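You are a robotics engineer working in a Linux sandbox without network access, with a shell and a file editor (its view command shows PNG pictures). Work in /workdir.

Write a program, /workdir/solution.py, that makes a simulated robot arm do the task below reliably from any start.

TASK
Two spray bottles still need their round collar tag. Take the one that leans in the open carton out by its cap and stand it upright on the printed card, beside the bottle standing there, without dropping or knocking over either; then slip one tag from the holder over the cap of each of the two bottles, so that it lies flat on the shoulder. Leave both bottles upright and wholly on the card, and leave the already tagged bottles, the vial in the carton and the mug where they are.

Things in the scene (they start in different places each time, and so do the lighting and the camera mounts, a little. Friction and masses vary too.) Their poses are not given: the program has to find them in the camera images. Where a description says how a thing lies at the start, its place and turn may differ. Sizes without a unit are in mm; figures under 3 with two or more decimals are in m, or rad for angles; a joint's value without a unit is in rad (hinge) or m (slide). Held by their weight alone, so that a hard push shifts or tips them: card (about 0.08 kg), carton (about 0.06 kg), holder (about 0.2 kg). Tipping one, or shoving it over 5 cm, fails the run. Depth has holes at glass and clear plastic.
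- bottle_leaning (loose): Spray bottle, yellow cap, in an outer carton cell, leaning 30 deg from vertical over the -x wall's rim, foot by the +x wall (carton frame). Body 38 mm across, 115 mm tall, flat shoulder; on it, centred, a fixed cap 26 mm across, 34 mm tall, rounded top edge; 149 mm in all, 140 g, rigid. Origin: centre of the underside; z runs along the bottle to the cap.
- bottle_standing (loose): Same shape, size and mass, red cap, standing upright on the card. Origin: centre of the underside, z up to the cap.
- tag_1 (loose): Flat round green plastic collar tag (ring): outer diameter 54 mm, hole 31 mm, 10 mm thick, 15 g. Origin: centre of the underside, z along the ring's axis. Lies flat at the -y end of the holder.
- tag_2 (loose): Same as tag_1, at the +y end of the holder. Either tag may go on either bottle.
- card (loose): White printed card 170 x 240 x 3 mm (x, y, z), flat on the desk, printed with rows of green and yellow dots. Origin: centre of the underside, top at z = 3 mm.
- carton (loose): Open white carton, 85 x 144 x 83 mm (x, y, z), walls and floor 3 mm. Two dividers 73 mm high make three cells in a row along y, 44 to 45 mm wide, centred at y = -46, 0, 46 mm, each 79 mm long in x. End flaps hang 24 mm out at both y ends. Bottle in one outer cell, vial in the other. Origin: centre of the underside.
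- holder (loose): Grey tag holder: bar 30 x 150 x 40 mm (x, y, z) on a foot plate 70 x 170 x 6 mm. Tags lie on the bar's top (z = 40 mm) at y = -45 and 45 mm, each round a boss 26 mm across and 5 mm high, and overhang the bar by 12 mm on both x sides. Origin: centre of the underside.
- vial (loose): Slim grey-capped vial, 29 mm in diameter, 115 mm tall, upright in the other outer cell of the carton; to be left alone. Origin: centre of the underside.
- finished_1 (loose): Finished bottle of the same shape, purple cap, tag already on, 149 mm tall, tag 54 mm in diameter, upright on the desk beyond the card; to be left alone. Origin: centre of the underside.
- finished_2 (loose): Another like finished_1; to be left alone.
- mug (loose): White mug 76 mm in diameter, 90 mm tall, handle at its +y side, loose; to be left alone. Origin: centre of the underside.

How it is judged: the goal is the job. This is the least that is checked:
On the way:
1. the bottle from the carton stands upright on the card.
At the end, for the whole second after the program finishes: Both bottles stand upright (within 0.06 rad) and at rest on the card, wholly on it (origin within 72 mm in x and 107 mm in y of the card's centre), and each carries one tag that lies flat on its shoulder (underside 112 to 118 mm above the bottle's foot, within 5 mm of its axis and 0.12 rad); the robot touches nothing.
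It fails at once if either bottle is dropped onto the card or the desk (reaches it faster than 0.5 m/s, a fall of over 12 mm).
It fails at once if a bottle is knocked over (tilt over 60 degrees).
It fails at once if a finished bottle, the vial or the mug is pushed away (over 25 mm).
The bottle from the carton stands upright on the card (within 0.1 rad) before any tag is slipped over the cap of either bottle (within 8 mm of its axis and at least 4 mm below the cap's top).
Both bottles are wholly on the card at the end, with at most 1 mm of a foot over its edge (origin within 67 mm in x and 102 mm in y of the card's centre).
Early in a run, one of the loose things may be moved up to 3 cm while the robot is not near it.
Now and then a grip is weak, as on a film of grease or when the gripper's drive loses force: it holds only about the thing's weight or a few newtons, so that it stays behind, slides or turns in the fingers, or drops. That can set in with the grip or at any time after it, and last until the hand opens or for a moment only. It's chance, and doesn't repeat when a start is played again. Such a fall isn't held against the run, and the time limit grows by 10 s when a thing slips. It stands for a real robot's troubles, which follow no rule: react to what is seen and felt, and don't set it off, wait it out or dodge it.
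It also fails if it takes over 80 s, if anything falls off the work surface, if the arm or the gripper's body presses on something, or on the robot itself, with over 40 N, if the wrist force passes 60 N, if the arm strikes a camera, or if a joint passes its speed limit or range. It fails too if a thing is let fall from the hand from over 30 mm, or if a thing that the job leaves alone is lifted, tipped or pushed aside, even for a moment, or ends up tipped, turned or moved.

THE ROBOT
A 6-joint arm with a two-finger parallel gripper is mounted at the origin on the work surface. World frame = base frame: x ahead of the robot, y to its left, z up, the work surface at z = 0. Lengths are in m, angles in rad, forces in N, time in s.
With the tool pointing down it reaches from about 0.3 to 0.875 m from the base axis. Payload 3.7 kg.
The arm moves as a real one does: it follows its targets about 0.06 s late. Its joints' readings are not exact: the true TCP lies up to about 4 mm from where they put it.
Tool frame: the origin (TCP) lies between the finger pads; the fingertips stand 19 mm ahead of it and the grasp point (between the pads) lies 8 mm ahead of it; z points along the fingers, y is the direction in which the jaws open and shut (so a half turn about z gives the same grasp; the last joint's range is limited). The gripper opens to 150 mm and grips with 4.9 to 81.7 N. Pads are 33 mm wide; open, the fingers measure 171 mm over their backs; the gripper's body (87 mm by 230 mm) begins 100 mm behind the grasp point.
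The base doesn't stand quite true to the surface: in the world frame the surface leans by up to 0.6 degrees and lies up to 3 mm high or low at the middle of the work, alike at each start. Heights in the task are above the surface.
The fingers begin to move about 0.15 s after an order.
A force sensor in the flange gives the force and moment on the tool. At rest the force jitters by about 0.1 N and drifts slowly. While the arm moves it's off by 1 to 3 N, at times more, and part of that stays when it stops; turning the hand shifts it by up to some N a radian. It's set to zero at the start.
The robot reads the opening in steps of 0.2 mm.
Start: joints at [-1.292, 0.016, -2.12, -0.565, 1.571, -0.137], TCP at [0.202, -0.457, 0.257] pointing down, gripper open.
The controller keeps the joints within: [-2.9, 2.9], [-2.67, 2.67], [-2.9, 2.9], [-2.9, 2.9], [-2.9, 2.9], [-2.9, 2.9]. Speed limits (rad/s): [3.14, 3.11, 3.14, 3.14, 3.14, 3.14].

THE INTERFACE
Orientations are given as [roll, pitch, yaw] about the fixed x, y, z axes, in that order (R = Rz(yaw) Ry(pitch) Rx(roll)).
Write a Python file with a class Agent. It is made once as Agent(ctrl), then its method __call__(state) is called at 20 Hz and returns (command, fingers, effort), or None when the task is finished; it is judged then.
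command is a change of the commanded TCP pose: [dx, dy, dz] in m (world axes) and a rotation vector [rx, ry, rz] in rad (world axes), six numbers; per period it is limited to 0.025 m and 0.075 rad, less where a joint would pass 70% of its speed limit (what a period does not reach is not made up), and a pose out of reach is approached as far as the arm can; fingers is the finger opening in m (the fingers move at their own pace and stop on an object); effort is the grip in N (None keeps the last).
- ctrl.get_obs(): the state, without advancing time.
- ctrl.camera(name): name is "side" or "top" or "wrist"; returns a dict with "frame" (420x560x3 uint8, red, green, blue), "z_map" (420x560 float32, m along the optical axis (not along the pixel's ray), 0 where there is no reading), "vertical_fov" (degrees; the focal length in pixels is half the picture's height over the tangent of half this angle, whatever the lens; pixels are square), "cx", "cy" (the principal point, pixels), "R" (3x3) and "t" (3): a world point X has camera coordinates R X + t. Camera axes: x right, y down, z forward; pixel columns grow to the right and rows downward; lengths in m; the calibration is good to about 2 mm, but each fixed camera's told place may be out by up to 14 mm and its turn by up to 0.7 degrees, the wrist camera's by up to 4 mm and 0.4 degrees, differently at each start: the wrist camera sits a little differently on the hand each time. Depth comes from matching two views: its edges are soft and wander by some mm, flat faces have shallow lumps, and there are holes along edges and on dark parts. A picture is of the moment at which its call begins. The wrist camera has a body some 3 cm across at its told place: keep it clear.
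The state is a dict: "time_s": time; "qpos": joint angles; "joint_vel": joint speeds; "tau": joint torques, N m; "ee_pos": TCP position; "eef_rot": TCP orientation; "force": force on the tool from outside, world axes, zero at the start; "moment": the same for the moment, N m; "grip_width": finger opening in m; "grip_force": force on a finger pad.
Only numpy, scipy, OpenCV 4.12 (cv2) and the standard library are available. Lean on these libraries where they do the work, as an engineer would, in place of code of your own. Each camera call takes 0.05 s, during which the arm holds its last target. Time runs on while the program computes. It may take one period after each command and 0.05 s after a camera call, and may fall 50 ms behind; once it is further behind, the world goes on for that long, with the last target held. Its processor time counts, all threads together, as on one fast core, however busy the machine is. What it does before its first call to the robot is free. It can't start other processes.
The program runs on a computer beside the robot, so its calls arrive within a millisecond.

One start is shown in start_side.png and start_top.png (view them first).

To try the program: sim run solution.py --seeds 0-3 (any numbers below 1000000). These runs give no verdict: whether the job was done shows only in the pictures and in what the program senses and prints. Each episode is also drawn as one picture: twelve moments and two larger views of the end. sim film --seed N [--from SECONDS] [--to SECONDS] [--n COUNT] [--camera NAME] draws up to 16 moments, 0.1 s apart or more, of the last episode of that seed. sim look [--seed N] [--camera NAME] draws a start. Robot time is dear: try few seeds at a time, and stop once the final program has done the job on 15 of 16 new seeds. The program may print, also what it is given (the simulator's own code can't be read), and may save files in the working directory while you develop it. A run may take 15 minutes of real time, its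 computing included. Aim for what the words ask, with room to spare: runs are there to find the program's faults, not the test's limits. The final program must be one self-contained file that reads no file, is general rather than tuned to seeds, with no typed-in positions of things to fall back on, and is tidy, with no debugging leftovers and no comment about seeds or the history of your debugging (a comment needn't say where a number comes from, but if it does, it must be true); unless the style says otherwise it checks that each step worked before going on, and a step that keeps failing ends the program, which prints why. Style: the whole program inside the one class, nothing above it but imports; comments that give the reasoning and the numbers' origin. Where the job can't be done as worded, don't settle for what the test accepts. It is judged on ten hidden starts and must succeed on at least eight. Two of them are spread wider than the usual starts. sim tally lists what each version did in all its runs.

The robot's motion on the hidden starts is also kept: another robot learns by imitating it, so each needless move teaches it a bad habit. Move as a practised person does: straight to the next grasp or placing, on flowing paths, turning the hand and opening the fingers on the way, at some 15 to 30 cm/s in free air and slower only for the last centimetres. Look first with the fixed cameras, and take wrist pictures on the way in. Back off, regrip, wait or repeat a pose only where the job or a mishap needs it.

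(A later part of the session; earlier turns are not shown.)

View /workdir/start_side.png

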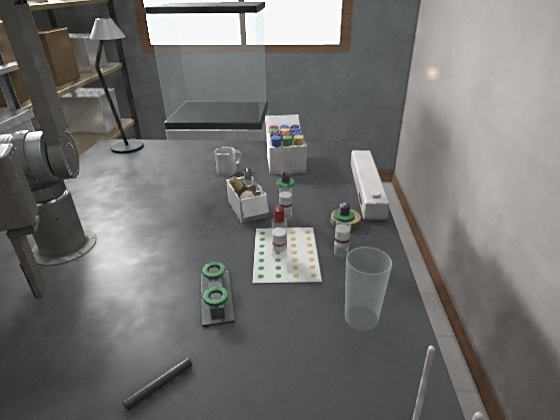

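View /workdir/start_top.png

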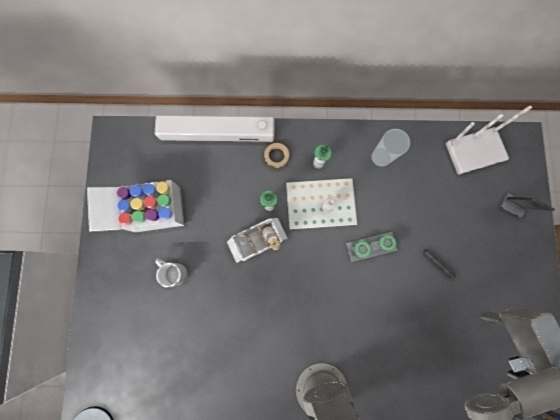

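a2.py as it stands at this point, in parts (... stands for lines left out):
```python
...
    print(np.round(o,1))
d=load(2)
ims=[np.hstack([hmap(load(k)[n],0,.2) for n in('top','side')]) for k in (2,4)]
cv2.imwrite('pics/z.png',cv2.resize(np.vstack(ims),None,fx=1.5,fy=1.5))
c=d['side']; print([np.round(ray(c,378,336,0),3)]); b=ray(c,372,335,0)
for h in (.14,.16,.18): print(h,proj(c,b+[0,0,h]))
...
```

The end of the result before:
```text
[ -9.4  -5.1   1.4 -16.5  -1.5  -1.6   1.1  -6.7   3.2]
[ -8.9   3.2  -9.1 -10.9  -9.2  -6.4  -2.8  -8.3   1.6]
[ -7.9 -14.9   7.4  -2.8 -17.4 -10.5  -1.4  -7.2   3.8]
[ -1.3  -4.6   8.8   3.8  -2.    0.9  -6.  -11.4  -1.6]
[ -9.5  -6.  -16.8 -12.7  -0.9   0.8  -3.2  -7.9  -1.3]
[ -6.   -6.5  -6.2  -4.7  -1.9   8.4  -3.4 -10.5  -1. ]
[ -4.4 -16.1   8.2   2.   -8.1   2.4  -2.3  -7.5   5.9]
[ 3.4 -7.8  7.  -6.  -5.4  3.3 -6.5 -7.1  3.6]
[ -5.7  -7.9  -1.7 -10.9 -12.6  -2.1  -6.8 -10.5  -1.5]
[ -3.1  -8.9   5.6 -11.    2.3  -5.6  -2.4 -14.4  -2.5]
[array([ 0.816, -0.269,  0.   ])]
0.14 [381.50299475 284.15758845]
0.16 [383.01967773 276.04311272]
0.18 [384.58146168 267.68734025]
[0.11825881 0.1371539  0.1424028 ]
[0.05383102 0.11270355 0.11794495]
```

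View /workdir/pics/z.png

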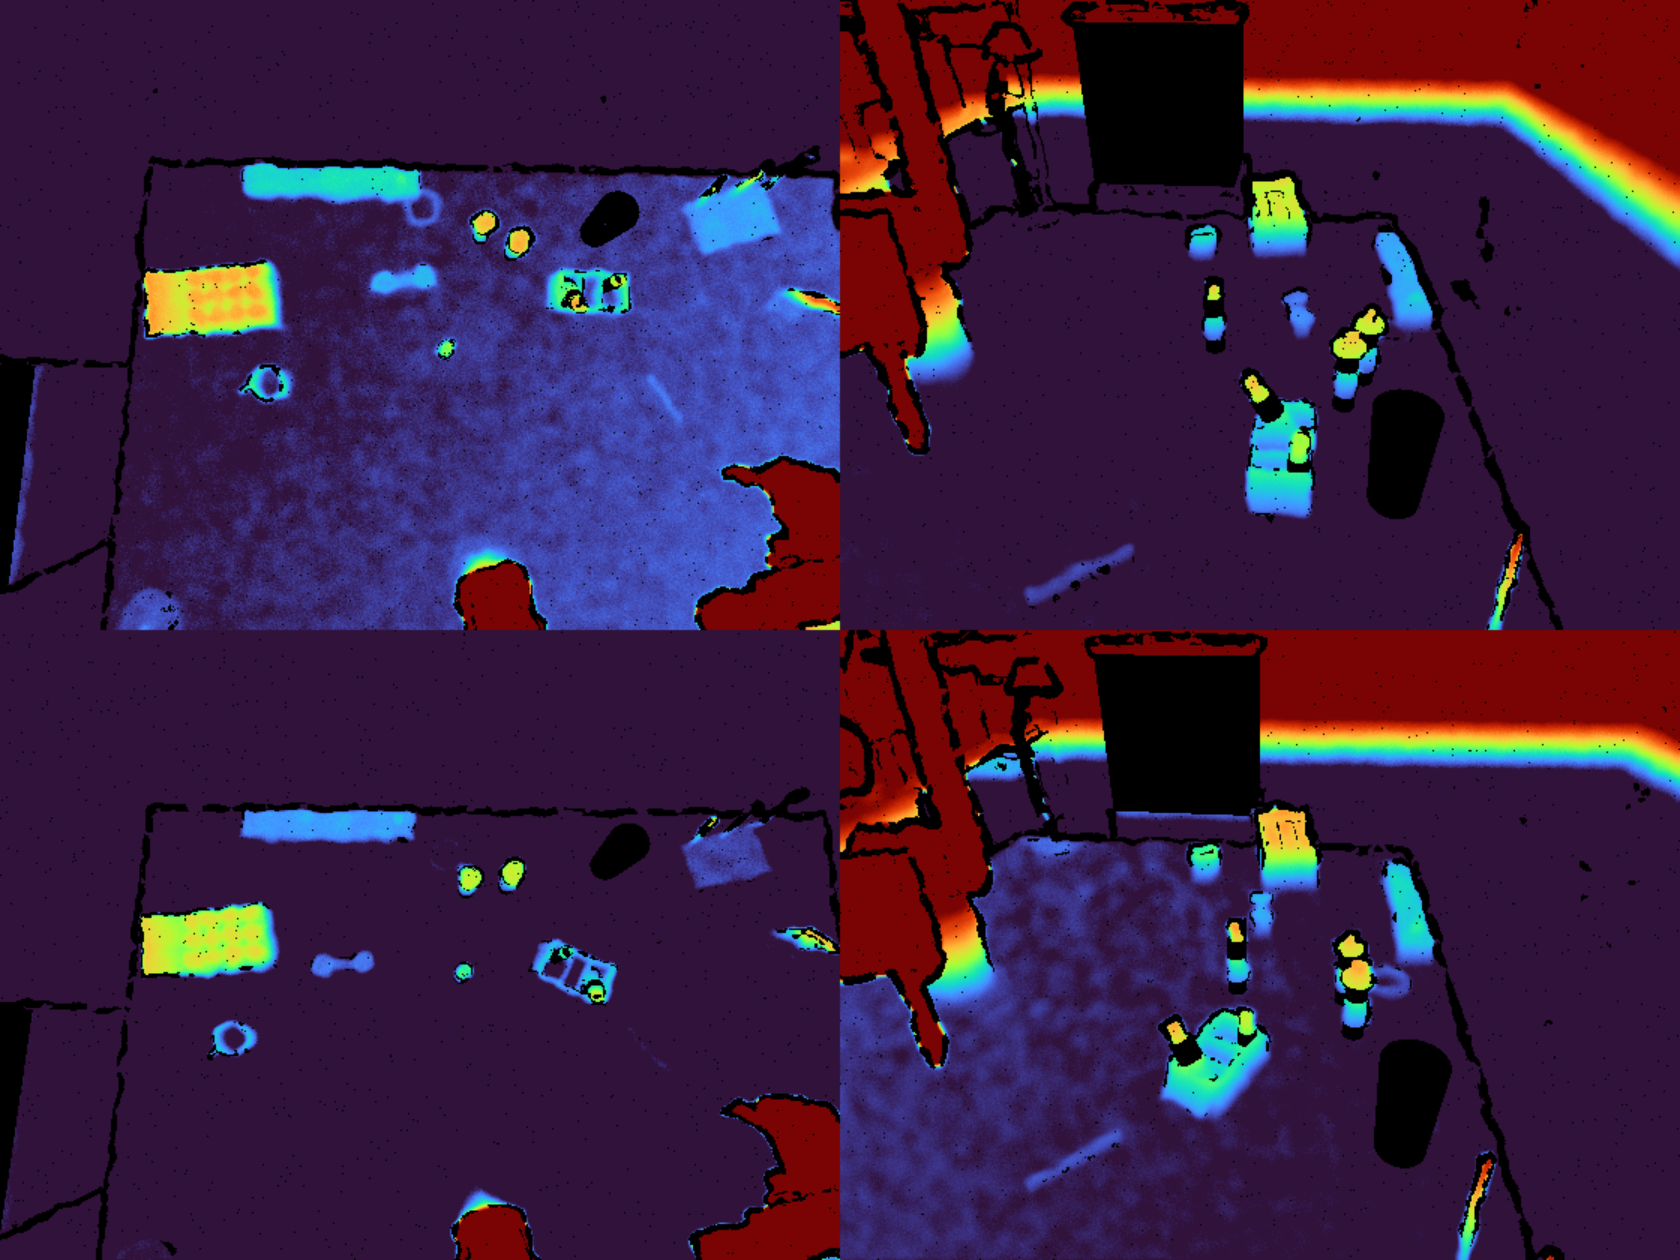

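```bash
cd /workdir; cat > solution.py <<'E'
from collections import deque
from types import SimpleNamespace

import cv2
import numpy as np
from scipy import ndimage
from scipy.optimize import least_squares
from scipy.spatial.transform import Rotation


class Agent:
    """Stands the leaning bottle on the card, then slips a tag over each bottle's cap.

    The fixed cameras give a rough map (good to 1-2 cm); the wrist camera refines each thing on
    the way in and measures how it sits in the hand. The job is one generator that yields a
    command per period.

    A hand pose is [x, y, z, tilt_x, tilt_y, yaw]: the tool points down, is turned by yaw and
    then tipped by the rotation vector (tilt_x, tilt_y, 0). A bottle or a tag is a point on its
    axis (`at`: the middle of the cap, or of the tag) and the direction of that `axis`.
    """

    class Mishap(Exception):
        """A step went wrong in a way that a fresh look and another try may mend."""

    DT = 0.05
    TRIES = 4
    UP = np.array([0.0, 0.0, 1.0])

    # Sizes from the task's description.
    CAP_RADIUS, CAP_MIDDLE, CAP_TOP = 0.013, 0.132, 0.149
    BODY_RADIUS, SHOULDER = 0.019, 0.115
    TAG_RADIUS, HOLE_RADIUS, TAG_THICK = 0.027, 0.0155, 0.010
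    CARD_SIZE, CARD_THICK = (0.170, 0.240), 0.003
    CARTON_SIZE, CARTON_HEIGHT = (0.085, 0.144), 0.083
    HOLDER_HEIGHT = 0.040
    LEAN = np.radians(30)
    FINGERTIP, PAD_HALF_WIDTH, FINGER_THICK = 0.019, 0.0165, 0.0105
    PALM_BACK, PALM_HALF = 0.092, (0.0435, 0.115)
    # The clear body gives no depth but its label does; measured in wrist pictures.
    LABEL_BOTTOM, LABEL_TOP = 0.025, 0.0805
    # Link lengths, fitted to logged joint angles and TCP poses.
    BASE, OFFSET, UPPER_ARM, FOREARM, WRIST, TOOL = 0.27463, 0.06821, 0.41561, 0.32682, 0.2126, 0.25776

    FAST, NEAR, SLOW, TOUCH = 0.28, 0.14, 0.06, 0.025  # m/s
    TURN, JOINT_SPEED = 1.3, 1.9  # rad/s, below the 1.5 and 2.2 at which commands get clipped
    BOTTLE_GRIP, TAG_GRIP = 25.0, 12.0  # N; the bottle weighs 1.4 N, a tag 0.15 N
    CONTACT = 4.0  # N, above the 1-3 N by which the sensor errs in motion
    # Commands are this moving average of a lead point, which ramps speeds and rounds corners.
    SMOOTHING = np.array([1, 2, 3, 3, 2, 1]) / 12

    def __init__(self, ctrl):
        self.ctrl = ctrl
        self.state = None
        self.steps = self.job()
        self.opening, self.effort = 0.15, self.BOTTLE_GRIP
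        self.held_width = None
        self.rays = {}
        self.mount_error = np.zeros(3)
        self.camera_in_tool = None
        self.normal = self.UP
        self.obstacles = np.zeros((0, 3))
        self.card = None
        self.bottles = {}
        self.tags = []

    def __call__(self, state):
        self.state = state
        return next(self.steps, None)

    # ------------------------------------------------------------------ the job

    def job(self):
        self.hold_here()
        try:
            yield from self.attempt("survey the desk", self.survey, self.tick)
            yield from self.attempt("stand the bottles on the card", self.stand_bottles, self.recover)
            yield from self.attempt("tag the bottles", self.tag_bottles, self.recover)
        except RuntimeError as reason:
            print(f"Giving up: {reason}")
        yield from self.settle()

    def attempt(self, name, step, recover):
        """Runs a step; after a mishap, recovers and takes the step up where it stands."""
        for tries in range(self.TRIES + 1):
            try:
                if tries:
                    yield from recover()
                yield from step()
                return
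            except self.Mishap as mishap:
                self.held_width = None
                reason = mishap
                print(f"{self.state['time_s']:.1f} s, trying to {name}: {reason}")
        raise RuntimeError(f"could not {name}: {reason}")

    def survey(self):
        wrist = self.look("wrist")
        self.calibrate_wrist(wrist)
        top, side = self.look("top"), self.look("side")
        # The wrist camera's told turn is the best of the three, so it counts double.
        self.normal = self.unit(2 * self.desk_plane(wrist)[0] + self.desk_plane(top)[0] + self.desk_plane(side)[0])
        top, side = self.levelled(top), self.levelled(side)
        self.card = self.find_card(top)
        self.bottles = {"yellow": self.find_leaning_bottle(top, side), "red": self.find_standing_bottle(top)}
        self.tags = self.find_loose_tags(top)
        if len(self.tags) < 2:
            raise self.Mishap("two loose tags are not in sight")
        self.obstacles = self.find_obstacles(top)
        yield from ()

    def stand_bottles(self):
        for bottle in self.bottles.values():
            if not self.stands_on_card(bottle):
                grip = yield from self.pick_bottle(bottle)
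                yield from self.place_bottle(bottle, grip)

    def tag_bottles(self):
        yield from self.stand_bottles()
        while bare := [b for b in self.bottles.values() if not b.tagged]:
            if not self.tags:
                raise self.Mishap("no loose tag is in sight")
            # Far bottle first: the second tag is then not carried over the first.
            tag = min(self.tags, key=lambda t: self.apart(t.at, self.lead))
            bottle = max(bare, key=lambda b: self.apart(b.at, tag.at))
            grip = yield from self.pick_tag(tag, bottle)
            yield from self.place_tag(bottle, grip)

    def recover(self):
        raise RuntimeError("no recovery")
        yield

    # ------------------------------------------------------------------ bottles

    def pick_bottle(self, bottle):
        """Takes a bottle by its cap and lifts it upright. Returns the bottle in the tool frame."""
        self.opening = 0.06
        slant, flip = self.choose_bottle_grasp(bottle)
        grasp = self.bottle_grasp(bottle, slant, flip)
        yield from self.travel(self.backed(grasp, 0.09), arrive=self.NEAR)
        self.refine_bottle(self.look("wrist"), bottle, search=True)
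        grasp = self.bottle_grasp(bottle, slant, flip)
        yield from self.follow([self.backed(grasp, 0.04)], self.NEAR)
        self.refine_bottle(self.look("wrist"), bottle)
        grasp = self.bottle_grasp(bottle, slant, flip)
        yield from self.follow([self.backed(grasp, 0.028), grasp], [self.NEAR, 1.5 * self.SLOW], guard=2 * self.CONTACT)
        yield from self.close(2 * self.CAP_RADIUS, self.BOTTLE_GRIP)

        grip = self.in_tool(bottle, grasp)
        yield from self.follow(self.righting_path(bottle, grip, grasp), self.NEAR)
        return grip

    def bottle_grasp(self, bottle, slant, flip):
        """Hand pose on the cap, standing `slant` steeper than the bottle, jaws across its lean."""
        tilt = np.arccos(np.clip(bottle.axis[2], -1, 1))
        heading = np.arctan2(-bottle.axis[1], -bottle.axis[0]) if tilt > 0.15 else np.arctan2(*bottle.at[1::-1])
        turn = Rotation.from_euler("xyz", [np.pi, slant - tilt if tilt > 0.15 else 0.0, heading])
        turn = turn * Rotation.from_euler("z", flip)
        # Fingertips 11 mm past the middle of the cap stay 6 mm off the shoulder; a slanted
        # pad's corner reaches further, so it grips a little higher.
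        point = bottle.at + bottle.axis * 0.004 * np.sin(slant) - turn.apply([0, 0, 0.008])
        corner = turn.apply([[x, 0, self.FINGERTIP] for x in (-self.PAD_HALF_WIDTH, self.PAD_HALF_WIDTH)])
        point[2] = max(point[2], self.card.top + 0.002 - corner[:, 2].min())
        return self.pose(point, turn)

    def choose_bottle_grasp(self, bottle):
        """In line with the bottle if the arm can do that, else as little steeper as will do."""
        others = self.obstacles_without(bottle)
        options = []
        for slant in np.radians([0, 8, 15, 22, 30, 40, 50, 60]):
            for flip in (0, np.pi):
                grasp = self.bottle_grasp(bottle, slant, flip)
                grip = self.in_tool(bottle, grasp)
                path = [self.backed(grasp, 0.09), grasp] + self.righting_path(bottle, grip, grasp)
                if all(self.reachable(pose) for pose in path):
                    lack = max(0, 0.03 - self.palm_clearance(grasp, others))
                    options.append((slant + 0.3 * abs(grasp[5] - self.lead[5]) + 50 * lack, slant, flip))
        if not options:
            raise RuntimeError(f"the {bottle.colour} bottle is out of reach")
        return min(options)[1:]

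    def righting_path(self, bottle, grip, grasp):
        """Poses that stand the bottle up as its foot rises, so that it never rubs on the rim."""
        foot = bottle.at - self.CAP_MIDDLE * bottle.axis
        # From 30 degrees the foot moves 20 mm after the cap, to the middle of the carton's cell.
        shift = np.array([0.04 * bottle.axis[0], 0.04 * bottle.axis[1], 0.06])
        swing = self.swing(bottle.axis, self.normal)
        path = []
        for part in (0.25, 0.5, 0.75, 1.0):
            turn = Rotation.from_rotvec(part * swing.as_rotvec())
            cap = foot + part * shift + self.CAP_MIDDLE * turn.apply(bottle.axis)
            path.append(self.carrying(grip, cap, turn * self.rotation(grasp), grasp[5]))
        return path

    def place_bottle(self, bottle, grip):
        self.obstacles = self.obstacles_without(bottle)
        spot, yaw = self.choose_spot(bottle, grip)
        # The foot must be out of the carton before it moves sideways.
        rise = self.lead.copy()
        rise[2] += 0.025
        yield from self.follow([rise], self.NEAR)
        yield from self.travel(self.standing_pose(grip, spot, yaw, 0.085), arrive=self.NEAR, load=grip)

        view = self.look("wrist")
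        self.refine_card(view)
        for other in self.others(bottle):
            self.refine_upright(view, other, reach=0.05)
        yield from self.tick()
        grip = self.held_bottle(view, bottle, grip)
        spot, yaw = self.choose_spot(bottle, grip, (spot, yaw))
        yield from self.follow([self.standing_pose(grip, spot, yaw, 0.035)], self.NEAR)
        grip = self.held_bottle(self.look("wrist"), bottle, grip)
        yield from self.follow([self.standing_pose(grip, spot, yaw, 0.007)], 1.5 * self.SLOW, guard=self.CONTACT)
        yield from self.follow([self.standing_pose(grip, spot, yaw, -0.003)], self.TOUCH, guard=self.CONTACT, finish=True)
        bottle.at, bottle.axis = self.in_world(grip, self.lead).at, self.normal
        yield from self.release(0.06)

        yield from self.follow([self.backed(self.lead, 0.065)], self.NEAR)
        view = self.look("wrist")
        if not self.refine_upright(view, bottle, reach=0.02):
            raise self.Mishap(f"the {bottle.colour} bottle is not standing where it was put")
        for other in self.others(bottle):
            self.refine_upright(view, other, reach=0.02)

    def standing_pose(self, grip, spot, yaw, gap):
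        """Hand pose that holds the bottle upright with its foot `gap` above a spot of the card."""
        turn = self.upright_turn(grip, yaw)
        return self.carrying(grip, np.r_[spot, self.card.top + gap] + self.CAP_MIDDLE * self.normal, turn, yaw)

    def choose_spot(self, bottle, grip, earlier=None):
        """A spot well inside the card, beside the other bottle, with room for fingers and tags."""
        grid = np.mgrid[-0.045:0.046:0.005, -0.08:0.081:0.005].reshape(2, -1).T
        spots = self.card.centre + grid @ self.turn_2d(self.card.yaw).T
        cost = 0.3 * np.abs(grid[:, 0]) + 0.1 * np.abs(grid[:, 1])
        for other in self.others(bottle):
            gap = np.linalg.norm(spots - other.at[:2], axis=1)
            cost += 10 * np.maximum(0, 0.09 - gap) + 0.5 * gap
        # Close to where the hand comes from, so that the bottle need not pass over the other.
        cost += np.linalg.norm(spots - (earlier[0] if earlier else self.lead[:2]), axis=1) * (1 if earlier else 0.15)
        tall = self.obstacles[(self.obstacles[:, 2] > 0.03) & (self.apart(self.obstacles, self.card.centre) < 0.2)]
        tall = tall[~self.on_card(tall, 0.01)]
        if len(tall):
            cost += 5 * np.maximum(0, 0.06 - np.linalg.norm(spots[:, None] - tall[:, :2], axis=2).min(1))
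        spot = spots[np.argmin(cost)]
        start = earlier[1] if earlier else self.lead[5]
        for yaw in start + np.radians([0, 30, -30, 60, -60, 90, -90, 135, -135, 180, -180]):
            low, high = (self.standing_pose(grip, spot, yaw, gap) for gap in (0, 0.085))
            if self.reachable(low) and self.reachable(high) and self.palm_clearance(low, self.all_obstacles(bottle)) > 0.015:
                return spot, yaw
        raise RuntimeError("there is no way to stand the bottle on the card")

    def stands_on_card(self, bottle):
        """Upright, with the whole foot on the card."""
        foot = bottle.at - self.CAP_MIDDLE * bottle.axis
        return bottle.axis[2] > 0.99 and self.on_card(foot, -self.BODY_RADIUS)

    def others(self, bottle):
        return [other for other in self.bottles.values() if other is not bottle]

    # ------------------------------------------------------------------ tags

    def pick_tag(self, tag, bottle):
        """Takes a tag by its rim and lifts it clear. Returns the tag in the tool frame."""
        self.opening = 0.076
        yaw = self.choose_tag_yaw(tag, bottle)
        yield from self.travel(self.backed(self.tag_grasp(tag, yaw), 0.09), arrive=self.NEAR)
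        view = self.look("wrist")
        if not self.refine_tag(view, tag, reach=0.06):
            raise self.Mishap("the tag is not where it was seen")
        yield from self.follow([self.backed(self.tag_grasp(tag, yaw), 0.04)], self.NEAR)
        self.refine_tag(self.look("wrist"), tag, reach=0.015)
        grasp = self.tag_grasp(tag, yaw)
        yield from self.follow([self.backed(grasp, 0.022), grasp], [self.NEAR, 1.5 * self.SLOW], guard=2 * self.CONTACT)
        yield from self.close(2 * self.TAG_RADIUS, self.TAG_GRIP)
        self.tags = [other for other in self.tags if other is not tag]
        yield from self.follow([self.backed(grasp, 0.035)], self.NEAR)
        return self.in_tool(tag, grasp)

    def tag_grasp(self, tag, yaw):
        """Hand pose square to the tag, the fingertips 1.5 mm short of whatever it lies on."""
        turn = self.swing(self.UP, tag.axis) * Rotation.from_euler("xz", [np.pi, yaw])
        return self.pose(tag.at + tag.axis * (self.FINGERTIP - self.TAG_THICK / 2 + 0.0015), turn, yaw)

    def choose_tag_yaw(self, tag, bottle):
        """The least turn that keeps the hand clear, best with the jaws across the holder's bar."""
        things = self.all_obstacles()
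        things = things[(self.apart(things, tag.at) < 0.2) & (self.apart(things, tag.at) > 0.035)]
        options = []
        for yaw in self.lead[5] + np.radians(np.arange(-180, 180, 7.5)):
            grasp = self.tag_grasp(tag, yaw)
            if not self.reachable(grasp):
                continue
            lack = max(0, 0.03 - self.palm_clearance(grasp, things))
            lack += max(0, 0.015 - self.finger_clearance(grasp, things))
            skew = 0 if tag.bar is None else abs(np.sin(yaw - tag.bar))
            options.append((100 * lack + 3 * max(0, skew - 0.3) + 0.5 * abs(yaw - self.lead[5]), yaw))
        if not options:
            raise RuntimeError("a tag is out of reach")
        return min(options)[1]

    def place_tag(self, bottle, grip):
        yaw = self.lead[5]
        above = self.CAP_TOP - self.SHOULDER
        yield from self.travel(self.collar_pose(grip, bottle, yaw, above + 0.04), arrive=self.NEAR, load=grip)
        view = self.look("wrist")
        grip = self.held_tag(view, grip)
        self.refine_upright(view, bottle, reach=0.01)
        yield from self.follow([self.collar_pose(grip, bottle, yaw, above + 0.012)], 1.5 * self.SLOW)
        path = [self.collar_pose(grip, bottle, yaw, height) for height in (above - 0.006, 0.001)]
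        yield from self.follow(path, [0.7 * self.SLOW, self.SLOW], guard=self.CONTACT, finish=True)
        short = self.lead[2] - path[-1][2]
        if short > 0.008:
            raise self.Mishap(f"the tag jammed {short * 1000:.0f} mm above the shoulder")
        yield from self.release(0.076)

        yield from self.follow([self.backed(self.lead, 0.06)], self.NEAR)
        bottle.tagged = self.tag_is_seated(self.look("wrist"), bottle)
        if not bottle.tagged:
            raise self.Mishap("the tag does not lie on the shoulder")

    def collar_pose(self, grip, bottle, yaw, height):
        """Hand pose that holds the tag level on the bottle's axis, `height` above the shoulder."""
        along = self.SHOULDER - self.CAP_MIDDLE + self.TAG_THICK / 2 + height
        return self.carrying(grip, bottle.at + along * self.normal, self.upright_turn(grip, yaw), yaw)

    # ------------------------------------------------------------------ motion

    def hold_here(self):
        """Starts the lead point afresh from where the arm is."""
        self.sent = self.pose(self.state["ee_pos"], Rotation.from_euler("xyz", self.state["eef_rot"]))
        self.lead = self.sent.copy()
        self.trail = deque([self.lead] * len(self.SMOOTHING), maxlen=len(self.SMOOTHING))

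    def tick(self):
        """One period. Fingers that close further than on the thing they held have lost it."""
        self.trail.append(self.lead)
        target = self.SMOOTHING @ np.array(self.trail)
        turn = self.rotation(target) * self.rotation(self.sent).inv()
        command = np.r_[target[:3] - self.sent[:3], turn.as_rotvec()]
        self.sent = target
        yield command, self.opening, self.effort
        if self.held_width and self.state["grip_width"] < self.held_width - 0.008:
            raise self.Mishap("it slipped out of the fingers")

    def settle(self):
        while np.abs(self.sent - self.lead).max() > 1e-5:
            yield from self.tick()

    def follow(self, poses, speeds, guard=None, finish=False):
        """Leads the hand through poses at a speed per leg, within the turn and joint rates.

        Without `finish` it returns while the hand is still moving, so that moves run together.
        With a `guard` it stops where the upward force has grown by that much.
        """
        poses = np.array([self.lead, *poses])
        legs = np.diff(poses, axis=0)
        joints = np.array([self.joints(pose) for pose in poses])
        times = np.nanmax([np.linalg.norm(legs[:, :3], axis=1) / speeds,
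                           np.linalg.norm(legs[:, 3:], axis=1) / self.TURN,
                           np.abs(np.diff(joints, axis=0)).max(1) / self.JOINT_SPEED], axis=0)
        times = np.r_[0, np.cumsum(times + 1e-6)]
        count = max(1, round(times[-1] / self.DT))
        moments = np.linspace(0, times[-1], count + 1)[1:]
        leads = np.stack([np.interp(moments, times, column) for column in poses.T], axis=1)
        forces = deque([self.state["force"][2]], maxlen=8)
        for lead in [*leads, *[poses[-1]] * (len(self.SMOOTHING) - 1 if finish else 0)]:
            self.lead = lead
            yield from self.tick()
            if guard and self.state["force"][2] - np.median(forces) > guard:
                self.lead = np.r_[self.state["ee_pos"], self.sent[3:]]
                self.trail.extend([self.lead] * len(self.SMOOTHING))
                yield from self.tick()
                return
            forces.append(self.state["force"][2])

    def travel(self, goal, arrive, load=None):
        """Flies to a pose along the lowest arch that clears everything, turning on the way."""
        start = self.lead
        part = np.linspace(0, 1, 25)[1:, None]
        ease = 3 * part ** 2 - 2 * part ** 3
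        things = self.all_obstacles(self.carried if load else None)
        # The lowest points: the fingertips, or the foot of a bottle in the hand.
        hang = self.FINGERTIP if load is None or not load.tall else load.at[2] + self.CAP_MIDDLE
        for crest in np.arange(max(start[2], goal[2]), 0.45, 0.015):
            path = start + ease * (goal - start)
            # A cubic Bezier curve whose inner control points lie over its ends.
            path[:, 2:3] = (1 - part) ** 3 * start[2] + 3 * part * (1 - part) * crest + part ** 3 * goal[2]
            away = path[(self.apart(path, start) > 0.02) & (self.apart(path, goal) > 0.02)]
            near = np.linalg.norm(away[:, None, :2] - things[:, :2], axis=2) < 0.055
            needed = np.where(near, things[:, 2], 0).max(1, initial=0) + 0.02 + hang
            if np.all(away[:, 2] >= np.minimum(needed, max(start[2], goal[2]) + 0.06)):
                break
        remaining = np.linalg.norm(path[:, :3] - goal[:3], axis=1)
        yield from self.follow(path, np.interp(remaining, [0, 0.05], [arrive, self.FAST]))

    def close(self, width, effort):
        """Closes on a thing of known width. The fingers start 0.15 s late, as the hand arrives."""
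        yield from self.tick()
        self.opening, self.effort = 0.0, effort
        widths = deque(maxlen=2)
        for _ in range(30):
            yield from self.tick()
            widths.append(self.state["grip_width"])
            if widths[-1] < width - 0.008:
                raise self.Mishap("the fingers closed on nothing")
            if widths[-1] < width + 0.004 and len(widths) == 2 and widths[0] - widths[1] < 0.0005:
                self.held_width = widths[-1]
                return
        raise self.Mishap("the fingers closed on something too wide")

    def release(self, opening):
        width, self.held_width = self.state["grip_width"], None
        self.opening = opening
        for _ in range(20):
            yield from self.tick()
            if self.state["grip_width"] > width + 0.004:
                return
        raise RuntimeError("the fingers do not open")

    # ------------------------------------------------------------------ geometry

    @staticmethod
    def unit(vector):
        return vector / np.linalg.norm(vector)

    @staticmethod
    def apart(a, b):
        """Horizontal distance."""
        return np.linalg.norm(a[..., :2] - b[..., :2], axis=-1)

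    @staticmethod
    def turn_2d(angle):
        return np.array([[np.cos(angle), -np.sin(angle)], [np.sin(angle), np.cos(angle)]])

    @staticmethod
    def swing(a, b):
        """The shortest rotation that takes direction a to b."""
        return Rotation.align_vectors([b], [a])[0]

    @staticmethod
    def rotation(pose):
        return Rotation.from_rotvec([pose[3], pose[4], 0]) * Rotation.from_euler("xz", [np.pi, pose[5]])

    def pose(self, point, turn, yaw_near=None):
        """Yaw is unwrapped about `yaw_near`, or else about the middle of the last joint's range."""
        tilt = self.swing(-self.UP, turn.apply(self.UP))
        ahead = (tilt.inv() * turn).apply([1, 0, 0])
        near = np.arctan2(point[1], point[0]) if yaw_near is None else yaw_near
        yaw = near + (np.arctan2(ahead[1], ahead[0]) - near + np.pi) % (2 * np.pi) - np.pi
        return np.r_[point, tilt.as_rotvec()[:2], yaw]

    def backed(self, pose, distance):
        """The pose drawn back along the fingers."""
        return np.r_[pose[:3] - distance * self.rotation(pose).apply(self.UP), pose[3:]]

    def in_tool(self, thing, pose):
        """A thing just gripped, in the tool frame; the jaws centre it and square it up."""
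        back = self.rotation(pose).inv()
        flat = np.array([1, 0, 1])
        return SimpleNamespace(at=back.apply(thing.at - pose[:3]) * flat, axis=self.unit(back.apply(thing.axis) * flat),
                               tall=hasattr(thing, "colour"))

    def in_world(self, grip, pose):
        turn = self.rotation(pose)
        return SimpleNamespace(at=pose[:3] + turn.apply(grip.at), axis=turn.apply(grip.axis))

    def carrying(self, grip, point, turn, yaw_near):
        """Hand pose with the given turn that has the held thing at `point`."""
        return self.pose(point - turn.apply(grip.at), turn, yaw_near)

    def upright_turn(self, grip, yaw):
        turn = Rotation.from_euler("xz", [np.pi, yaw])
        return self.swing(turn.apply(grip.axis), self.normal) * turn

    def joints(self, pose):
        """Inverse kinematics, elbow up; NaN out of reach. The last joint is not wrapped."""
        turn = self.rotation(pose).as_matrix()
        wrist = pose[:3] - self.TOOL * turn[:, 2]
        with np.errstate(invalid="ignore"):
            out = np.sqrt(wrist[0] ** 2 + wrist[1] ** 2 - self.OFFSET ** 2)
            q1 = np.arctan2(wrist[1], wrist[0]) - np.arctan2(self.OFFSET, out)
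            turn[:2] = self.turn_2d(-q1) @ turn[:2]
            pitch = np.arctan2(-turn[0, 2], -turn[2, 2])
            q6 = q1 - pose[5]
            q6 += (np.arctan2(-turn[1, 0], -turn[1, 1]) - q6 + np.pi) % (2 * np.pi) - np.pi
            r, z = out - self.WRIST * np.cos(pitch), wrist[2] - self.BASE + self.WRIST * np.sin(pitch)
            a, b = self.UPPER_ARM, self.FOREARM
            elbow = np.arccos((r * r + z * z - a * a - b * b) / (2 * a * b))
            q2 = np.arctan2(r, z) - np.arctan2(b * np.sin(elbow), a + b * np.cos(elbow))
            return np.array([q1, q2, -elbow, pitch + np.pi / 2 - q2 - elbow, np.arccos(-turn[1, 2]), q6])

    def reachable(self, pose):
        """Inside the joint ranges with 0.25 rad to spare, the forearm's end above all bottles."""
        q = self.joints(pose)
        height = self.BASE + self.UPPER_ARM * np.cos(q[1]) + self.FOREARM * np.cos(q[1] - q[2])
        return bool(np.all(np.abs(q) < [2.65, 2.4, 2.65, 2.65, 2.65, 2.65]) and q[2] < -0.25 and q[4] > 0.4
                    and height > 0.2)

    def box_clearance(self, pose, points, centre_y, half_x, half_y, front):
        """Distance from points to a pair of tool-frame boxes that extend backwards from `front`."""
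        local = self.rotation(pose).inv().apply(points - pose[:3])
        out = np.c_[np.abs(local[:, 0]) - half_x, np.abs(np.abs(local[:, 1]) - centre_y) - half_y, local[:, 2] - front]
        distance = np.linalg.norm(np.maximum(out, 0), axis=1) + np.minimum(out.max(1), 0)
        return distance.min(initial=1.0)

    def palm_clearance(self, pose, points):
        return self.box_clearance(pose, points, 0, *self.PALM_HALF, -self.PALM_BACK)

    def finger_clearance(self, pose, points):
        half = self.FINGER_THICK / 2
        return self.box_clearance(pose, points, self.opening / 2 + half, self.PAD_HALF_WIDTH, half, self.FINGERTIP)

    def on_card(self, points, margin):
        local = (points[..., :2] - self.card.centre) @ self.turn_2d(self.card.yaw)
        return np.all(np.abs(local) < np.array(self.CARD_SIZE) / 2 + margin, axis=-1)

    def obstacles_without(self, bottle):
        """The map without what stands of this bottle above the carton's rim."""
        mine = (self.apart(self.obstacles, bottle.at - 0.02 * bottle.axis) < 0.045) & (self.obstacles[:, 2] > 0.09)
        return self.obstacles[~mine]

    def all_obstacles(self, but=None):
        """The map and the two bottles, whose thin caps the top camera hardly sees."""
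        rim = np.array([[1, 0, 0], [-1, 0, 0], [0, 1, 0], [0, -1, 0]]) * self.CAP_RADIUS
        tops = [b.at + (self.CAP_TOP - self.CAP_MIDDLE) * b.axis + rim for b in self.bottles.values() if b is not but]
        return np.vstack([self.obstacles, *tops])

    # ------------------------------------------------------------------ pictures

    def look(self, name):
        """A picture with a world point for each pixel; for the wrist, with the hand's pose."""
        shot = self.ctrl.camera(name)
        depth = shot["z_map"]
        rows, columns = depth.shape
        focal = rows / 2 / np.tan(np.radians(shot["vertical_fov"]) / 2)
        lens = np.array([[focal, 0, shot["cx"]], [0, focal, shot["cy"]], [0, 0, 1]])
        if name not in self.rays:
            pixels = np.dstack([*np.meshgrid(np.arange(columns), np.arange(rows)), np.ones_like(depth)])
            self.rays[name] = (pixels @ np.linalg.inv(lens).T).astype(np.float32)
        turn = np.array(shot["R"]).T
        view = SimpleNamespace(name=name, rgb=shot["frame"], depth=depth, valid=depth > 0, lens=lens, turn=turn,
                               eye=-turn @ shot["t"], opening=self.state["grip_width"])
        if name == "wrist":
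            if self.camera_in_tool is None:
                hand = self.rotation(self.sent).as_matrix()
                self.camera_in_tool = hand.T @ turn, hand.T @ (view.eye - self.sent[:3])
            view.hand_turn = turn @ self.camera_in_tool[0].T
            view.hand_at = view.eye - view.hand_turn @ self.camera_in_tool[1]
            view.eye = view.eye - view.hand_turn @ self.mount_error
        return self.with_points(view)

    def with_points(self, view):
        view.points = cv2.transform(self.rays[view.name] * view.depth[..., None], np.c_[view.turn, view.eye])
        return view

    def calibrate_wrist(self, view):
        """The open fingers show how far the camera sits from its told place, across the tool."""
        solid = cv2.erode(view.valid.astype(np.uint8), np.ones((3, 3))) > 0
        x, y, z = ((view.points[solid] - view.hand_at) @ view.hand_turn).T
        finger = (z > -0.04) & (z < 0.005)
        faces = [y[finger & (np.abs(x) < 0.01) & (side * y > 0)] for side in (1, -1)]
        if min(map(len, faces)) < 50:
            raise self.Mishap("the wrist camera does not see the fingers")
        middle = np.mean([np.median(face) for face in faces])
        # 7 mm outside the pads' faces the camera sees the fingers' narrow front sides, which
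        # read 1 mm short of the pads' edge on average.
        front = x[finger & (np.abs(np.abs(y - middle) - view.opening / 2 - 0.007) < 0.002)]
        self.mount_error += [np.median(front) - (self.PAD_HALF_WIDTH - 0.001), middle, 0]

    def desk_plane(self, view):
        """Normal of the desk and a point on it. Nothing else so wide lies near z = 0."""
        points = view.points[::4, ::4][view.valid[::4, ::4]].astype(float)
        points = points[np.linalg.norm(points[:, :2], axis=1) < 0.9]
        terms = np.c_[points[:, :2], np.ones(len(points))]
        plane = np.zeros(3)
        for band in (0.04, 0.015, 0.006, 0.006):
            flat = np.abs(terms @ plane - points[:, 2]) < band
            plane = np.linalg.lstsq(terms[flat], points[flat, 2], rcond=None)[0]
        return self.unit(np.r_[-plane[:2], 1]), points[flat].mean(0)

    def levelled(self, view):
        """A fixed camera's picture, its told turn set right by the desk, z measured from the desk."""
        normal, point = self.desk_plane(view)
        fix = self.swing(normal, self.normal).as_matrix()
        point = view.eye + fix @ (point - view.eye)
        # The shear flattens the desk's lean without moving anything sideways.
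        shear = np.array([[1, 0, 0], [0, 1, 0], self.normal / self.normal[2]])
        view.turn = shear @ fix @ view.turn
        view.eye = np.r_[view.eye[:2], (shear @ (view.eye - point))[2]]
        return self.with_points(view)

    def on_plane(self, view, pixels, point, normal):
        """Where the rays of (column, row) pixels meet a plane."""
        rays = np.c_[pixels, np.ones(len(pixels))] @ (view.turn @ np.linalg.inv(view.lens)).T
        return view.eye + rays * ((point - view.eye) @ normal / (rays @ normal))[:, None]

    def plan_view(self, view, image, centre, half, cell, height):
        """An image redrawn on a level plane: columns along x, rows along y."""
        grid = np.array([[cell, 0, centre[0] - half], [0, cell, centre[1] - half], [0, 0, height]])
        grid[:, 2] -= view.eye
        size = round(2 * half / cell) + 1
        return cv2.warpPerspective(image, view.lens @ np.linalg.inv(view.turn) @ grid, (size, size),
                                   flags=cv2.INTER_LINEAR | cv2.WARP_INVERSE_MAP)

    @staticmethod
    def coloured(rgb, colour):
        """Hue bands (OpenCV's 0-180 scale) of the tags and caps; the dividers' brown is below 18."""
        hue, saturation, value = cv2.split(cv2.cvtColor(rgb, cv2.COLOR_RGB2HSV))
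        band = {"green": (hue > 48) & (hue < 85), "yellow": (hue > 20) & (hue < 36), "red": (hue < 6) | (hue > 172)}
        return band[colour] & (saturation > 50) & (value > 30)

    def match_rectangle(self, image, cell, size, yaws, border, bias=0):
        """Best (score, offset from the image's middle, yaw) of a rectangle that stands out."""
        half = int((np.hypot(*size) / 2 + border) / cell)
        grid = np.dstack(np.meshgrid(*[np.arange(-half, half + 1) * cell] * 2))
        best = (-np.inf,)
        for yaw in yaws:
            outside = (np.abs(grid @ self.turn_2d(yaw)) - np.array(size) / 2).max(2)
            template = (np.clip(-outside / cell, -1, 1) * (np.abs(outside) < border)).astype(np.float32)
            scores = cv2.filter2D(image, -1, template / np.abs(template).sum(), borderType=cv2.BORDER_CONSTANT) + bias
            _, score, _, where = cv2.minMaxLoc(scores)
            if score > best[0]:
                best = score, (np.array(where) - len(image) // 2) * cell, yaw
        return best

    # ------------------------------------------------------------------ finding things

    def card_edges(self, view, centre, half, cell, height):
        """Local contrast on the desk: sharp at the card's edge, nil in glare and on raised things."""
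        low = view.valid & (np.abs(view.points[..., 2] - height) < 0.015)
        seen = (self.plan_view(view, low.astype(np.float32), centre, half, cell, height) > 0.99).astype(np.float32)
        # The brightest channel, in which the printed dots hardly show.
        bright = np.maximum(np.maximum(view.rgb[..., 0], view.rgb[..., 1]), view.rgb[..., 2])
        shade = np.log(self.plan_view(view, bright, centre, half, cell, height).astype(np.float32) + 10)
        around = cv2.GaussianBlur(shade * seen, (0, 0), 0.008 / cell) / (cv2.GaussianBlur(seen, (0, 0), 0.008 / cell) + 1e-6)
        return np.clip(shade - around, -0.15, 0.15) * seen

    def find_card(self, top):
        middle = top.eye[:2] * [1, 0]
        edges = self.card_edges(top, middle, 0.55, 0.005, self.CARD_THICK)
        score, offset, yaw = self.match_rectangle(edges, 0.005, self.CARD_SIZE, np.radians(np.arange(-90, 90, 4)), 0.012)
        if score < 0.03:
            raise self.Mishap("the card is not in sight")
        return SimpleNamespace(centre=middle + offset, yaw=yaw, top=self.CARD_THICK)

    def refine_card(self, view):
        card = self.card
        points = view.points[::3, ::3][view.valid[::3, ::3]]
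        points = points[self.on_card(points, -0.035) & (np.abs(points[:, 2] - card.top) < 0.015)]
        if len(points) > 50:
            card.top = np.median(points[:, 2])
        edges = self.card_edges(view, card.centre, 0.21, 0.003, card.top)
        # A slight pull to the known place decides where only some of the edges show.
        shift = np.hypot(*np.meshgrid(*[np.linspace(-0.21, 0.21, len(edges))] * 2))
        bias = np.where(shift < 0.06, -0.1 * shift, -1).astype(np.float32)
        score, offset, yaw = self.match_rectangle(edges, 0.003, self.CARD_SIZE, card.yaw + np.radians(np.arange(-10, 11, 2)), 0.009, bias)
        if score > 0.015:
            card.centre, card.yaw = card.centre + offset, yaw

    def clusters(self, points, least):
        """Centres of the groups of points that touch on a 1 cm grid."""
        if not len(points):
            return []
        cells = np.floor(points[:, :2] / 0.01).astype(int)
        cells = tuple((cells - cells.min(0)).T)
        grid = np.zeros([index.max() + 1 for index in cells], bool)
        grid[cells] = True
        labels = ndimage.label(grid, np.ones((3, 3)))[0][cells]
        return [np.median(points[labels == k], axis=0) for k in np.flatnonzero(np.bincount(labels) >= least)]

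    def find_leaning_bottle(self, top, side):
        """The yellow cap that has a carton's outline beside it, which also tells the lean."""
        yellow = np.vstack([view.points[view.valid & self.coloured(view.rgb, "yellow")] for view in (top, side)])
        yellow = yellow[(np.abs(yellow[:, 2] - 0.127) < 0.03) & (np.linalg.norm(yellow[:, :2], axis=1) < 0.9)]
        cloud = top.points[top.valid]
        found = []
        for cap in self.clusters(yellow, 8):
            near = cloud[np.abs(cloud[:, :2] - cap[:2]).max(1) < 0.2]
            cells = np.round((near[:, :2] - cap[:2]) / 0.005).astype(int) + 40
            walls = np.zeros((81, 81), np.float32)
            walls[tuple(cells[(near[:, 2] > 0.045) & (near[:, 2] < 0.095), ::-1].T)] = 1
            walls = cv2.morphologyEx(walls, cv2.MORPH_CLOSE, cv2.getStructuringElement(cv2.MORPH_ELLIPSE, (9, 9)))
            # The cap lies some 64 mm from the carton's middle; the flaps lengthen the outline.
            shift = np.hypot(*np.meshgrid(*[np.linspace(-0.2, 0.2, 81)] * 2))
            bias = np.where(np.abs(shift - 0.064) < 0.03, 0, -1).astype(np.float32)
            size = self.CARTON_SIZE[0] + 0.005, self.CARTON_SIZE[1] + 0.035
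            found.append((*self.match_rectangle(walls, 0.005, size, np.radians(np.arange(-90, 90, 4)), 0.02, bias), cap))
        score, offset, yaw, cap = max(found, key=lambda match: match[0], default=(0, 0, 0, 0))
        if score < 0.2:
            raise self.Mishap("the bottle in the carton is not in sight")
        lean = self.turn_2d(yaw)[:, 0]
        lean = -lean * np.sign(lean @ offset)
        # The foot's middle is 12.5 mm up: the carton's floor and half the tilted foot.
        at = np.r_[cap[:2], 0.0125 + self.CAP_MIDDLE * np.cos(self.LEAN)]
        return SimpleNamespace(colour="yellow", at=at, axis=np.r_[lean * np.sin(self.LEAN), np.cos(self.LEAN)], tagged=False)

    def find_standing_bottle(self, top):
        """The only tall thing on the card. From above its cap shows no colour."""
        points = top.points[top.valid]
        points = points[self.on_card(points, 0.005) & (points[:, 2] > 0.06) & (points[:, 2] < 0.16)]
        centres = self.clusters(points, 10)
        if not centres:
            raise self.Mishap("the bottle on the card is not in sight")
        centre = min(centres, key=lambda c: self.apart(c, self.card.centre))
        return SimpleNamespace(colour="red", at=np.r_[centre[:2], self.CARD_THICK + self.CAP_MIDDLE], axis=self.normal, tagged=False)

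    def green_patches(self, view):
        """(middle, area in m^2) of each green patch in a fixed camera's picture."""
        count, labels, stats, middles = cv2.connectedComponentsWithStats(self.coloured(view.rgb, "green").astype(np.uint8))
        for k in np.flatnonzero(stats[:, cv2.CC_STAT_AREA] > 25)[1:]:
            mine = (labels == k) & view.valid
            if mine.sum() > 10:
                height = np.percentile(view.points[mine][:, 2], 70)
                area = stats[k, cv2.CC_STAT_AREA] * (np.median(view.depth[mine]) / view.lens[0, 0]) ** 2
                yield self.on_plane(view, middles[k:k + 1], height * self.UP, self.UP)[0], area

    def find_loose_tags(self, top):
        """Green patches of about a tag's area (15 cm^2) that are lower than a bottle's shoulder."""
        tags = [SimpleNamespace(at=at - self.TAG_THICK / 2 * self.UP, axis=self.normal, bar=None)
                for at, area in self.green_patches(top) if 0.0008 < area < 0.0035 and -0.01 < at[2] < 0.1]
        if len(tags) == 2 and abs(self.apart(tags[0].at, tags[1].at) - 0.09) < 0.015:
            tags[0].bar = tags[1].bar = np.arctan2(*(tags[1].at - tags[0].at)[1::-1])
        return tags

    def find_obstacles(self, top):
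        """Points on everything that stands on the desk off the card, one to a 12 mm cube."""
        high = top.valid & (top.points[..., 2] > 0.19)
        arm = cv2.dilate(high.astype(np.uint8), np.ones((9, 9))) > 0
        solid = top.valid & ~arm & (top.points[..., 2] > 0.02)
        points = top.points[solid]
        # A tag at shoulder height has a cap above it, which the depth picture smooths away.
        collars = top.points[solid & self.coloured(top.rgb, "green") & (top.points[..., 2] > 0.11)]
        # A wide hole in the depth is glass; the tumbler measures about 0.17 m in side pictures.
        glass = cv2.morphologyEx((~top.valid & ~arm).astype(np.uint8), cv2.MORPH_OPEN, np.ones((11, 11)))
        pixels = np.argwhere(glass)[::3, ::-1]
        points = np.vstack([points, collars * [1, 1, 0] + self.CAP_TOP * self.UP, self.on_plane(top, pixels, 0.17 * self.UP, self.UP)])
        reach = np.linalg.norm(points[:, :2], axis=1)
        points = points[(reach > 0.2) & (reach < 1.0) & ~self.on_card(points, 0)]
        points = points[np.argsort(-points[:, 2])]
        return points[np.unique(np.round(points / 0.012) @ [1e6, 1e3, 1], return_index=True)[1]]

    # ------------------------------------------------------------------ measuring with the wrist camera

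    def window(self, view, point, radius):
        """The part of the picture that shows a ball."""
        local = view.lens @ np.linalg.solve(view.turn, point - view.eye)
        size = 1.25 * radius * view.lens[0, 0] / max(local[2], 0.05)
        column, row = local[:2] / max(local[2], 0.05)
        return np.s_[max(0, int(row - size)):max(1, int(row + size)), max(0, int(column - size)):max(1, int(column + size))]

    def points_near(self, view, point, radius):
        """Points within a ball, and their colours, without the hand's own."""
        part = self.window(view, point, radius)
        points, rgb = view.points[part][view.valid[part]], view.rgb[part][view.valid[part]]
        keep = np.linalg.norm(points - point, axis=1) < radius
        if view.name == "wrist":
            x, y, z = ((points - view.hand_at) @ view.hand_turn).T
            keep &= ~((np.abs(y) > view.opening / 2 - 0.003) & (np.abs(y) < view.opening / 2 + 0.02)
                      & (np.abs(x) < 0.025) & (z < self.FINGERTIP + 0.004)) & (z > -0.05)
        return points[keep].astype(float), rgb[keep]

    def bottle_misfit(self, points, at, axis):
        """Distances to the parts that give depth: the cap (an open tube), the label's top and side."""
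        offset = points - at
        along = offset @ axis
        r = np.sqrt(np.maximum((offset ** 2).sum(-1) - along ** 2, 0))
        h = along + self.CAP_MIDDLE
        # Soft edges in the depth take 1 to 3 mm off the cap's ends and 0.4 mm off its radius.
        cap = np.hypot(r - self.CAP_RADIUS + 0.0004, h - np.clip(h, self.SHOULDER + 0.001, self.CAP_TOP - 0.003))
        lid = np.hypot(np.maximum(r - self.BODY_RADIUS, 0), h - self.LABEL_TOP)
        side = np.hypot(r - self.BODY_RADIUS, h - np.clip(h, self.LABEL_BOTTOM, self.LABEL_TOP))
        return np.minimum(cap, np.minimum(lid, side))

    def fit_bottle(self, points, at, axis, shifts, swings, bands=(0.012, 0.005)):
        """Fits the bottle by shifting it and swinging its axis along the given directions.

        Returns its place, its axis and the number of points that lie on it.
        """
        shifts, swings = np.reshape(shifts, (-1, 3)), np.reshape(swings, (-1, 3))

        def placed(x):
            # Swings are counted in metres at 5 cm from the cap, to be of a size with the shifts.
            return at + x[:len(shifts)] @ shifts, self.unit(axis + x[len(shifts):] @ swings / 0.05)

        x = np.zeros(len(shifts) + len(swings))
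        for band in bands:
            near = points[self.bottle_misfit(points, *placed(x)) < band]
            if len(near) < 40:
                return at, axis, 0
            near = near[::len(near) // 500 + 1]
            x = least_squares(lambda x: np.r_[self.bottle_misfit(near, *placed(x)), 0.3 * x] * 1000, x + 1e-6, loss="cauchy",
                              f_scale=200 * band, x_scale=0.001, ftol=1e-4, max_nfev=15).x
        return *placed(x), int((self.bottle_misfit(points, *placed(x)) < 0.0015).sum())

    def refine_bottle(self, view, bottle, search=False):
        """A bottle that may lie any way. With `search` its cap is first sought by colour."""
        at = bottle.at
        if search:
            points, rgb = self.points_near(view, at, 0.07)
            cap = points[self.coloured(rgb[None], bottle.colour)[0] & (points[:, 2] > max(at[2] - 0.025, 0.012))] if len(points) else []
            if len(cap) > 30:
                at = np.r_[(np.percentile(cap[:, :2], 10, axis=0) + np.percentile(cap[:, :2], 90, axis=0)) / 2, at[2]]
        points, _ = self.points_near(view, at - 0.04 * bottle.axis, 0.085)
        across = self.swing(self.UP, bottle.axis).as_matrix().T[:2]
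        at, axis, support = self.fit_bottle(points, at, bottle.axis, np.eye(3), across)
        if support < 150:
            raise self.Mishap(f"the {bottle.colour} bottle is not where it was seen")
        bottle.at, bottle.axis = at, axis

    def held_bottle(self, view, bottle, grip):
        """The bottle as it sits in the jaws now: it may have slid or turned between the pads."""
        points, _ = self.points_near(view, view.hand_at + view.hand_turn @ (grip.at - 0.04 * grip.axis), 0.09)
        points = (points - view.hand_at) @ view.hand_turn
        at, axis, support = self.fit_bottle(points, grip.at, grip.axis, [[1, 0, 0], [0, 0, 1]], np.cross([0, 1, 0], grip.axis))
        if support < 150:
            raise self.Mishap("the bottle is no longer in the hand")
        return SimpleNamespace(at=at, axis=axis, tall=True)

    def refine_upright(self, view, bottle, reach):
        """Looks for a standing bottle within `reach` of its known place. True if it is there."""
        points, rgb = self.points_near(view, bottle.at - 0.03 * self.normal, 0.065 + reach)
        if len(points) < 100:
            return False
        points = points[~self.coloured(rgb[None], "green")[0]]
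        start = np.r_[bottle.at[:2], self.card.top + self.CAP_MIDDLE]
        upper = points[np.abs(points[:, 2] - start[2] + 0.025) < 0.045]
        upper = upper[::len(upper) // 200 + 1]
        shifts = np.mgrid[-reach:reach + 1e-6:0.005, -reach:reach + 1e-6:0.005, 0:1].reshape(3, -1).T
        votes = np.maximum(0, 0.004 - self.bottle_misfit(upper - shifts[:, None], start, self.normal)).sum(1)
        at, _, support = self.fit_bottle(points, start + shifts[np.argmax(votes)], self.normal, np.eye(3), [], (0.006, 0.004))
        if support < 300 or abs(at[2] - start[2]) > 0.006:
            return False
        bottle.at, bottle.axis = at, self.normal
        return True

    def measure_tag(self, view, guess, reach):
        """The tag nearest to a guess: its plane from depth, its middle from its sharp outline."""
        part = self.window(view, guess, reach + 0.04)
        if not view.rgb[part].size:
            return None
        green = cv2.morphologyEx(self.coloured(view.rgb[part], "green").astype(np.uint8), cv2.MORPH_OPEN, np.ones((3, 3)))
        points = view.points[part]
        inner = (cv2.erode(green, np.ones((5, 5))) > 0) & view.valid[part] & (np.abs(points[..., 2] - guess[2]) < 0.025)
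        face = points[inner].astype(float)
        if len(face) < 150:
            return None
        face = face[::len(face) // 400 + 1]
        middles = guess[:2] + np.mgrid[-reach:reach + 1e-6:0.005, -reach:reach + 1e-6:0.005].reshape(2, -1).T
        on_ring = np.abs(np.linalg.norm(face[:, :2] - middles[:, None], axis=2) - 0.021) < 0.007
        votes = on_ring.sum(1) * (1 - 4 * self.apart(middles, guess))
        middle = middles[np.argmax(votes)]
        face = face[np.abs(self.apart(face, middle) - 0.021) < 0.01]
        if len(face) < 40:
            return None
        terms = np.c_[face[:, :2] - middle, np.ones(len(face))]
        plane = np.array([0, 0, np.median(face[:, 2])])
        for band in (0.02, 0.004, 0.002, 0.001):
            weight = 1 / np.hypot(1, (terms @ plane - face[:, 2]) / band) ** 2
            plane = np.linalg.lstsq(terms * weight[:, None], face[:, 2] * weight, rcond=None)[0]
        axis, top = self.unit(np.r_[-plane[:2], 1]), np.r_[middle, plane[2]]

        # A ray along the outline grazes the rim or the hole at the tag's top or at its underside.
        outline = np.vstack(cv2.findContours(green, cv2.RETR_LIST, cv2.CHAIN_APPROX_NONE)[0])[:, 0] + [part[1].start, part[0].start]
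        ends = np.array([self.on_plane(view, outline, top - depth * axis, axis) + depth * axis for depth in (0, self.TAG_THICK)])
        ends = ends[:, np.linalg.norm(ends[0] - top, axis=1) < 0.04]
        across = self.swing(self.UP, axis).as_matrix().T[:2]

        def misfit(x):
            r = np.linalg.norm(ends - top - x[:2] @ across, axis=2)
            rim, hole = r.min(0) - self.TAG_RADIUS - x[2], r.max(0) - self.HOLE_RADIUS + x[2]
            return 1000 * np.where(np.abs(rim) < np.abs(hole), rim, hole)

        x = np.zeros(3)
        for scale in (2.0, 0.4):
            x = least_squares(misfit, x, loss="cauchy", f_scale=scale, x_scale=0.001, ftol=1e-4, max_nfev=15).x
        if (np.abs(misfit(x)) < 1).sum() < 100:
            return None
        return SimpleNamespace(at=top + x[:2] @ across - self.TAG_THICK / 2 * axis, axis=axis)

    def refine_tag(self, view, tag, reach):
        seen = self.measure_tag(view, tag.at, reach)
        if seen:
            # Lumps in the depth tilt the plane a little, so a small tilt is taken as none.
            tag.at, tag.axis = seen.at, seen.axis if seen.axis @ self.normal < np.cos(0.1) else self.normal
        return seen is not None

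    def held_tag(self, view, grip):
        seen = self.measure_tag(view, view.hand_at + view.hand_turn @ grip.at, 0.015)
        if seen is None:
            raise self.Mishap("the tag is no longer in the hand")
        axis = self.unit(seen.axis @ view.hand_turn * [1, 0, 1])
        return SimpleNamespace(at=(seen.at - view.hand_at) @ view.hand_turn,
                               axis=axis if axis @ grip.axis < np.cos(0.08) else grip.axis, tall=False)

    def tag_is_seated(self, view, bottle):
        seat = bottle.at + (self.SHOULDER - self.CAP_MIDDLE + self.TAG_THICK / 2) * self.normal
        seen = self.measure_tag(view, seat, 0.015)
        return bool(seen and abs(seen.at[2] - seat[2]) < 0.004 and self.apart(seen.at, seat) < 0.008
                    and seen.axis @ self.normal > np.cos(0.12))
E
python3 - <<'E'
import re
s=open('/workdir/solution.py').read()
s=s.replace("things = self.all_obstacles(self.carried if load else None)","things = self.all_obstacles(load.bottle if load else None)")
s=s.replace("load is None or not load.tall else","load is None or load.bottle is None else")
s=s.replace('tall=hasattr(thing, "colour"))','bottle=thing if hasattr(thing, "colour") else None)')
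s=s.replace("tall=True)","bottle=bottle)").replace("tall=False)","bottle=None)")
open('/workdir/solution.py','w').write(s)
E
cat > t1.py <<'E'
from util import *
import time,sys
from solution import Agent
class C:
    def __init__(s,d): s.d=d
    def camera(s,n): return s.d[n]
def boot(d):
    a=Agent(C(d)); a.state=d['st']; a.hold_here()
    om=a.match_rectangle; sc=[]
    def mr(*x,**k):
        r=om(*x,**k); sc.append(round(r[0],3)); return r
    a.match_rectangle=mr; a.sc=sc
    list(a.survey()); return a
if __name__=='__main__':
  ims=[]
  for k in range(10):
    d=load(k); t=time.process_time(); a=boot(d); t=time.process_time()-t
    y=a.bottles['yellow']
    print(k,round(t,2),a.sc,np.round(a.card.centre,3),round(a.card.yaw,2),np.round(y.at,3),np.round(y.axis,2),np.round(a.bottles['red'].at,3),[np.round(t.at,3) for t in a.tags],len(a.obstacles),np.round(a.choose_bottle_grasp(y),2))
    v=a.levelled(a.look('top')); im=cv2.resize(v.rgb[...,::-1],None,fx=2,fy=2)
    def px(X):
        l=v.lens@np.linalg.solve(v.turn,X-v.eye); return tuple(int(q) for q in l[:2]/l[2]*2+.5)
    cs=[px(np.r_[a.card.centre+a.turn_2d(a.card.yaw)@(np.array(s)*[.085,.12]),.003]) for s in((1,1),(1,-1),(-1,-1),(-1,1))]
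    cv2.polylines(im,[np.array(cs)],True,(0,0,255))
    for p in a.obstacles:
        if p[2]>.1: cv2.circle(im,px(p),1,(255,0,255))
    for b in a.bottles.values(): cv2.line(im,px(b.at),px(b.at-.132*b.axis),(255,0,0),2)
    for t in a.tags: cv2.circle(im,px(t.at),3,(0,0,255),-1)
    ims.append(im[230:630,300:940])
  cv2.imwrite('pics/z.png',np.vstack([np.hstack(ims[i:i+3]) for i in (1,4,7)]))
E
OMP_NUM_THREADS=1 python3 t1.py
```

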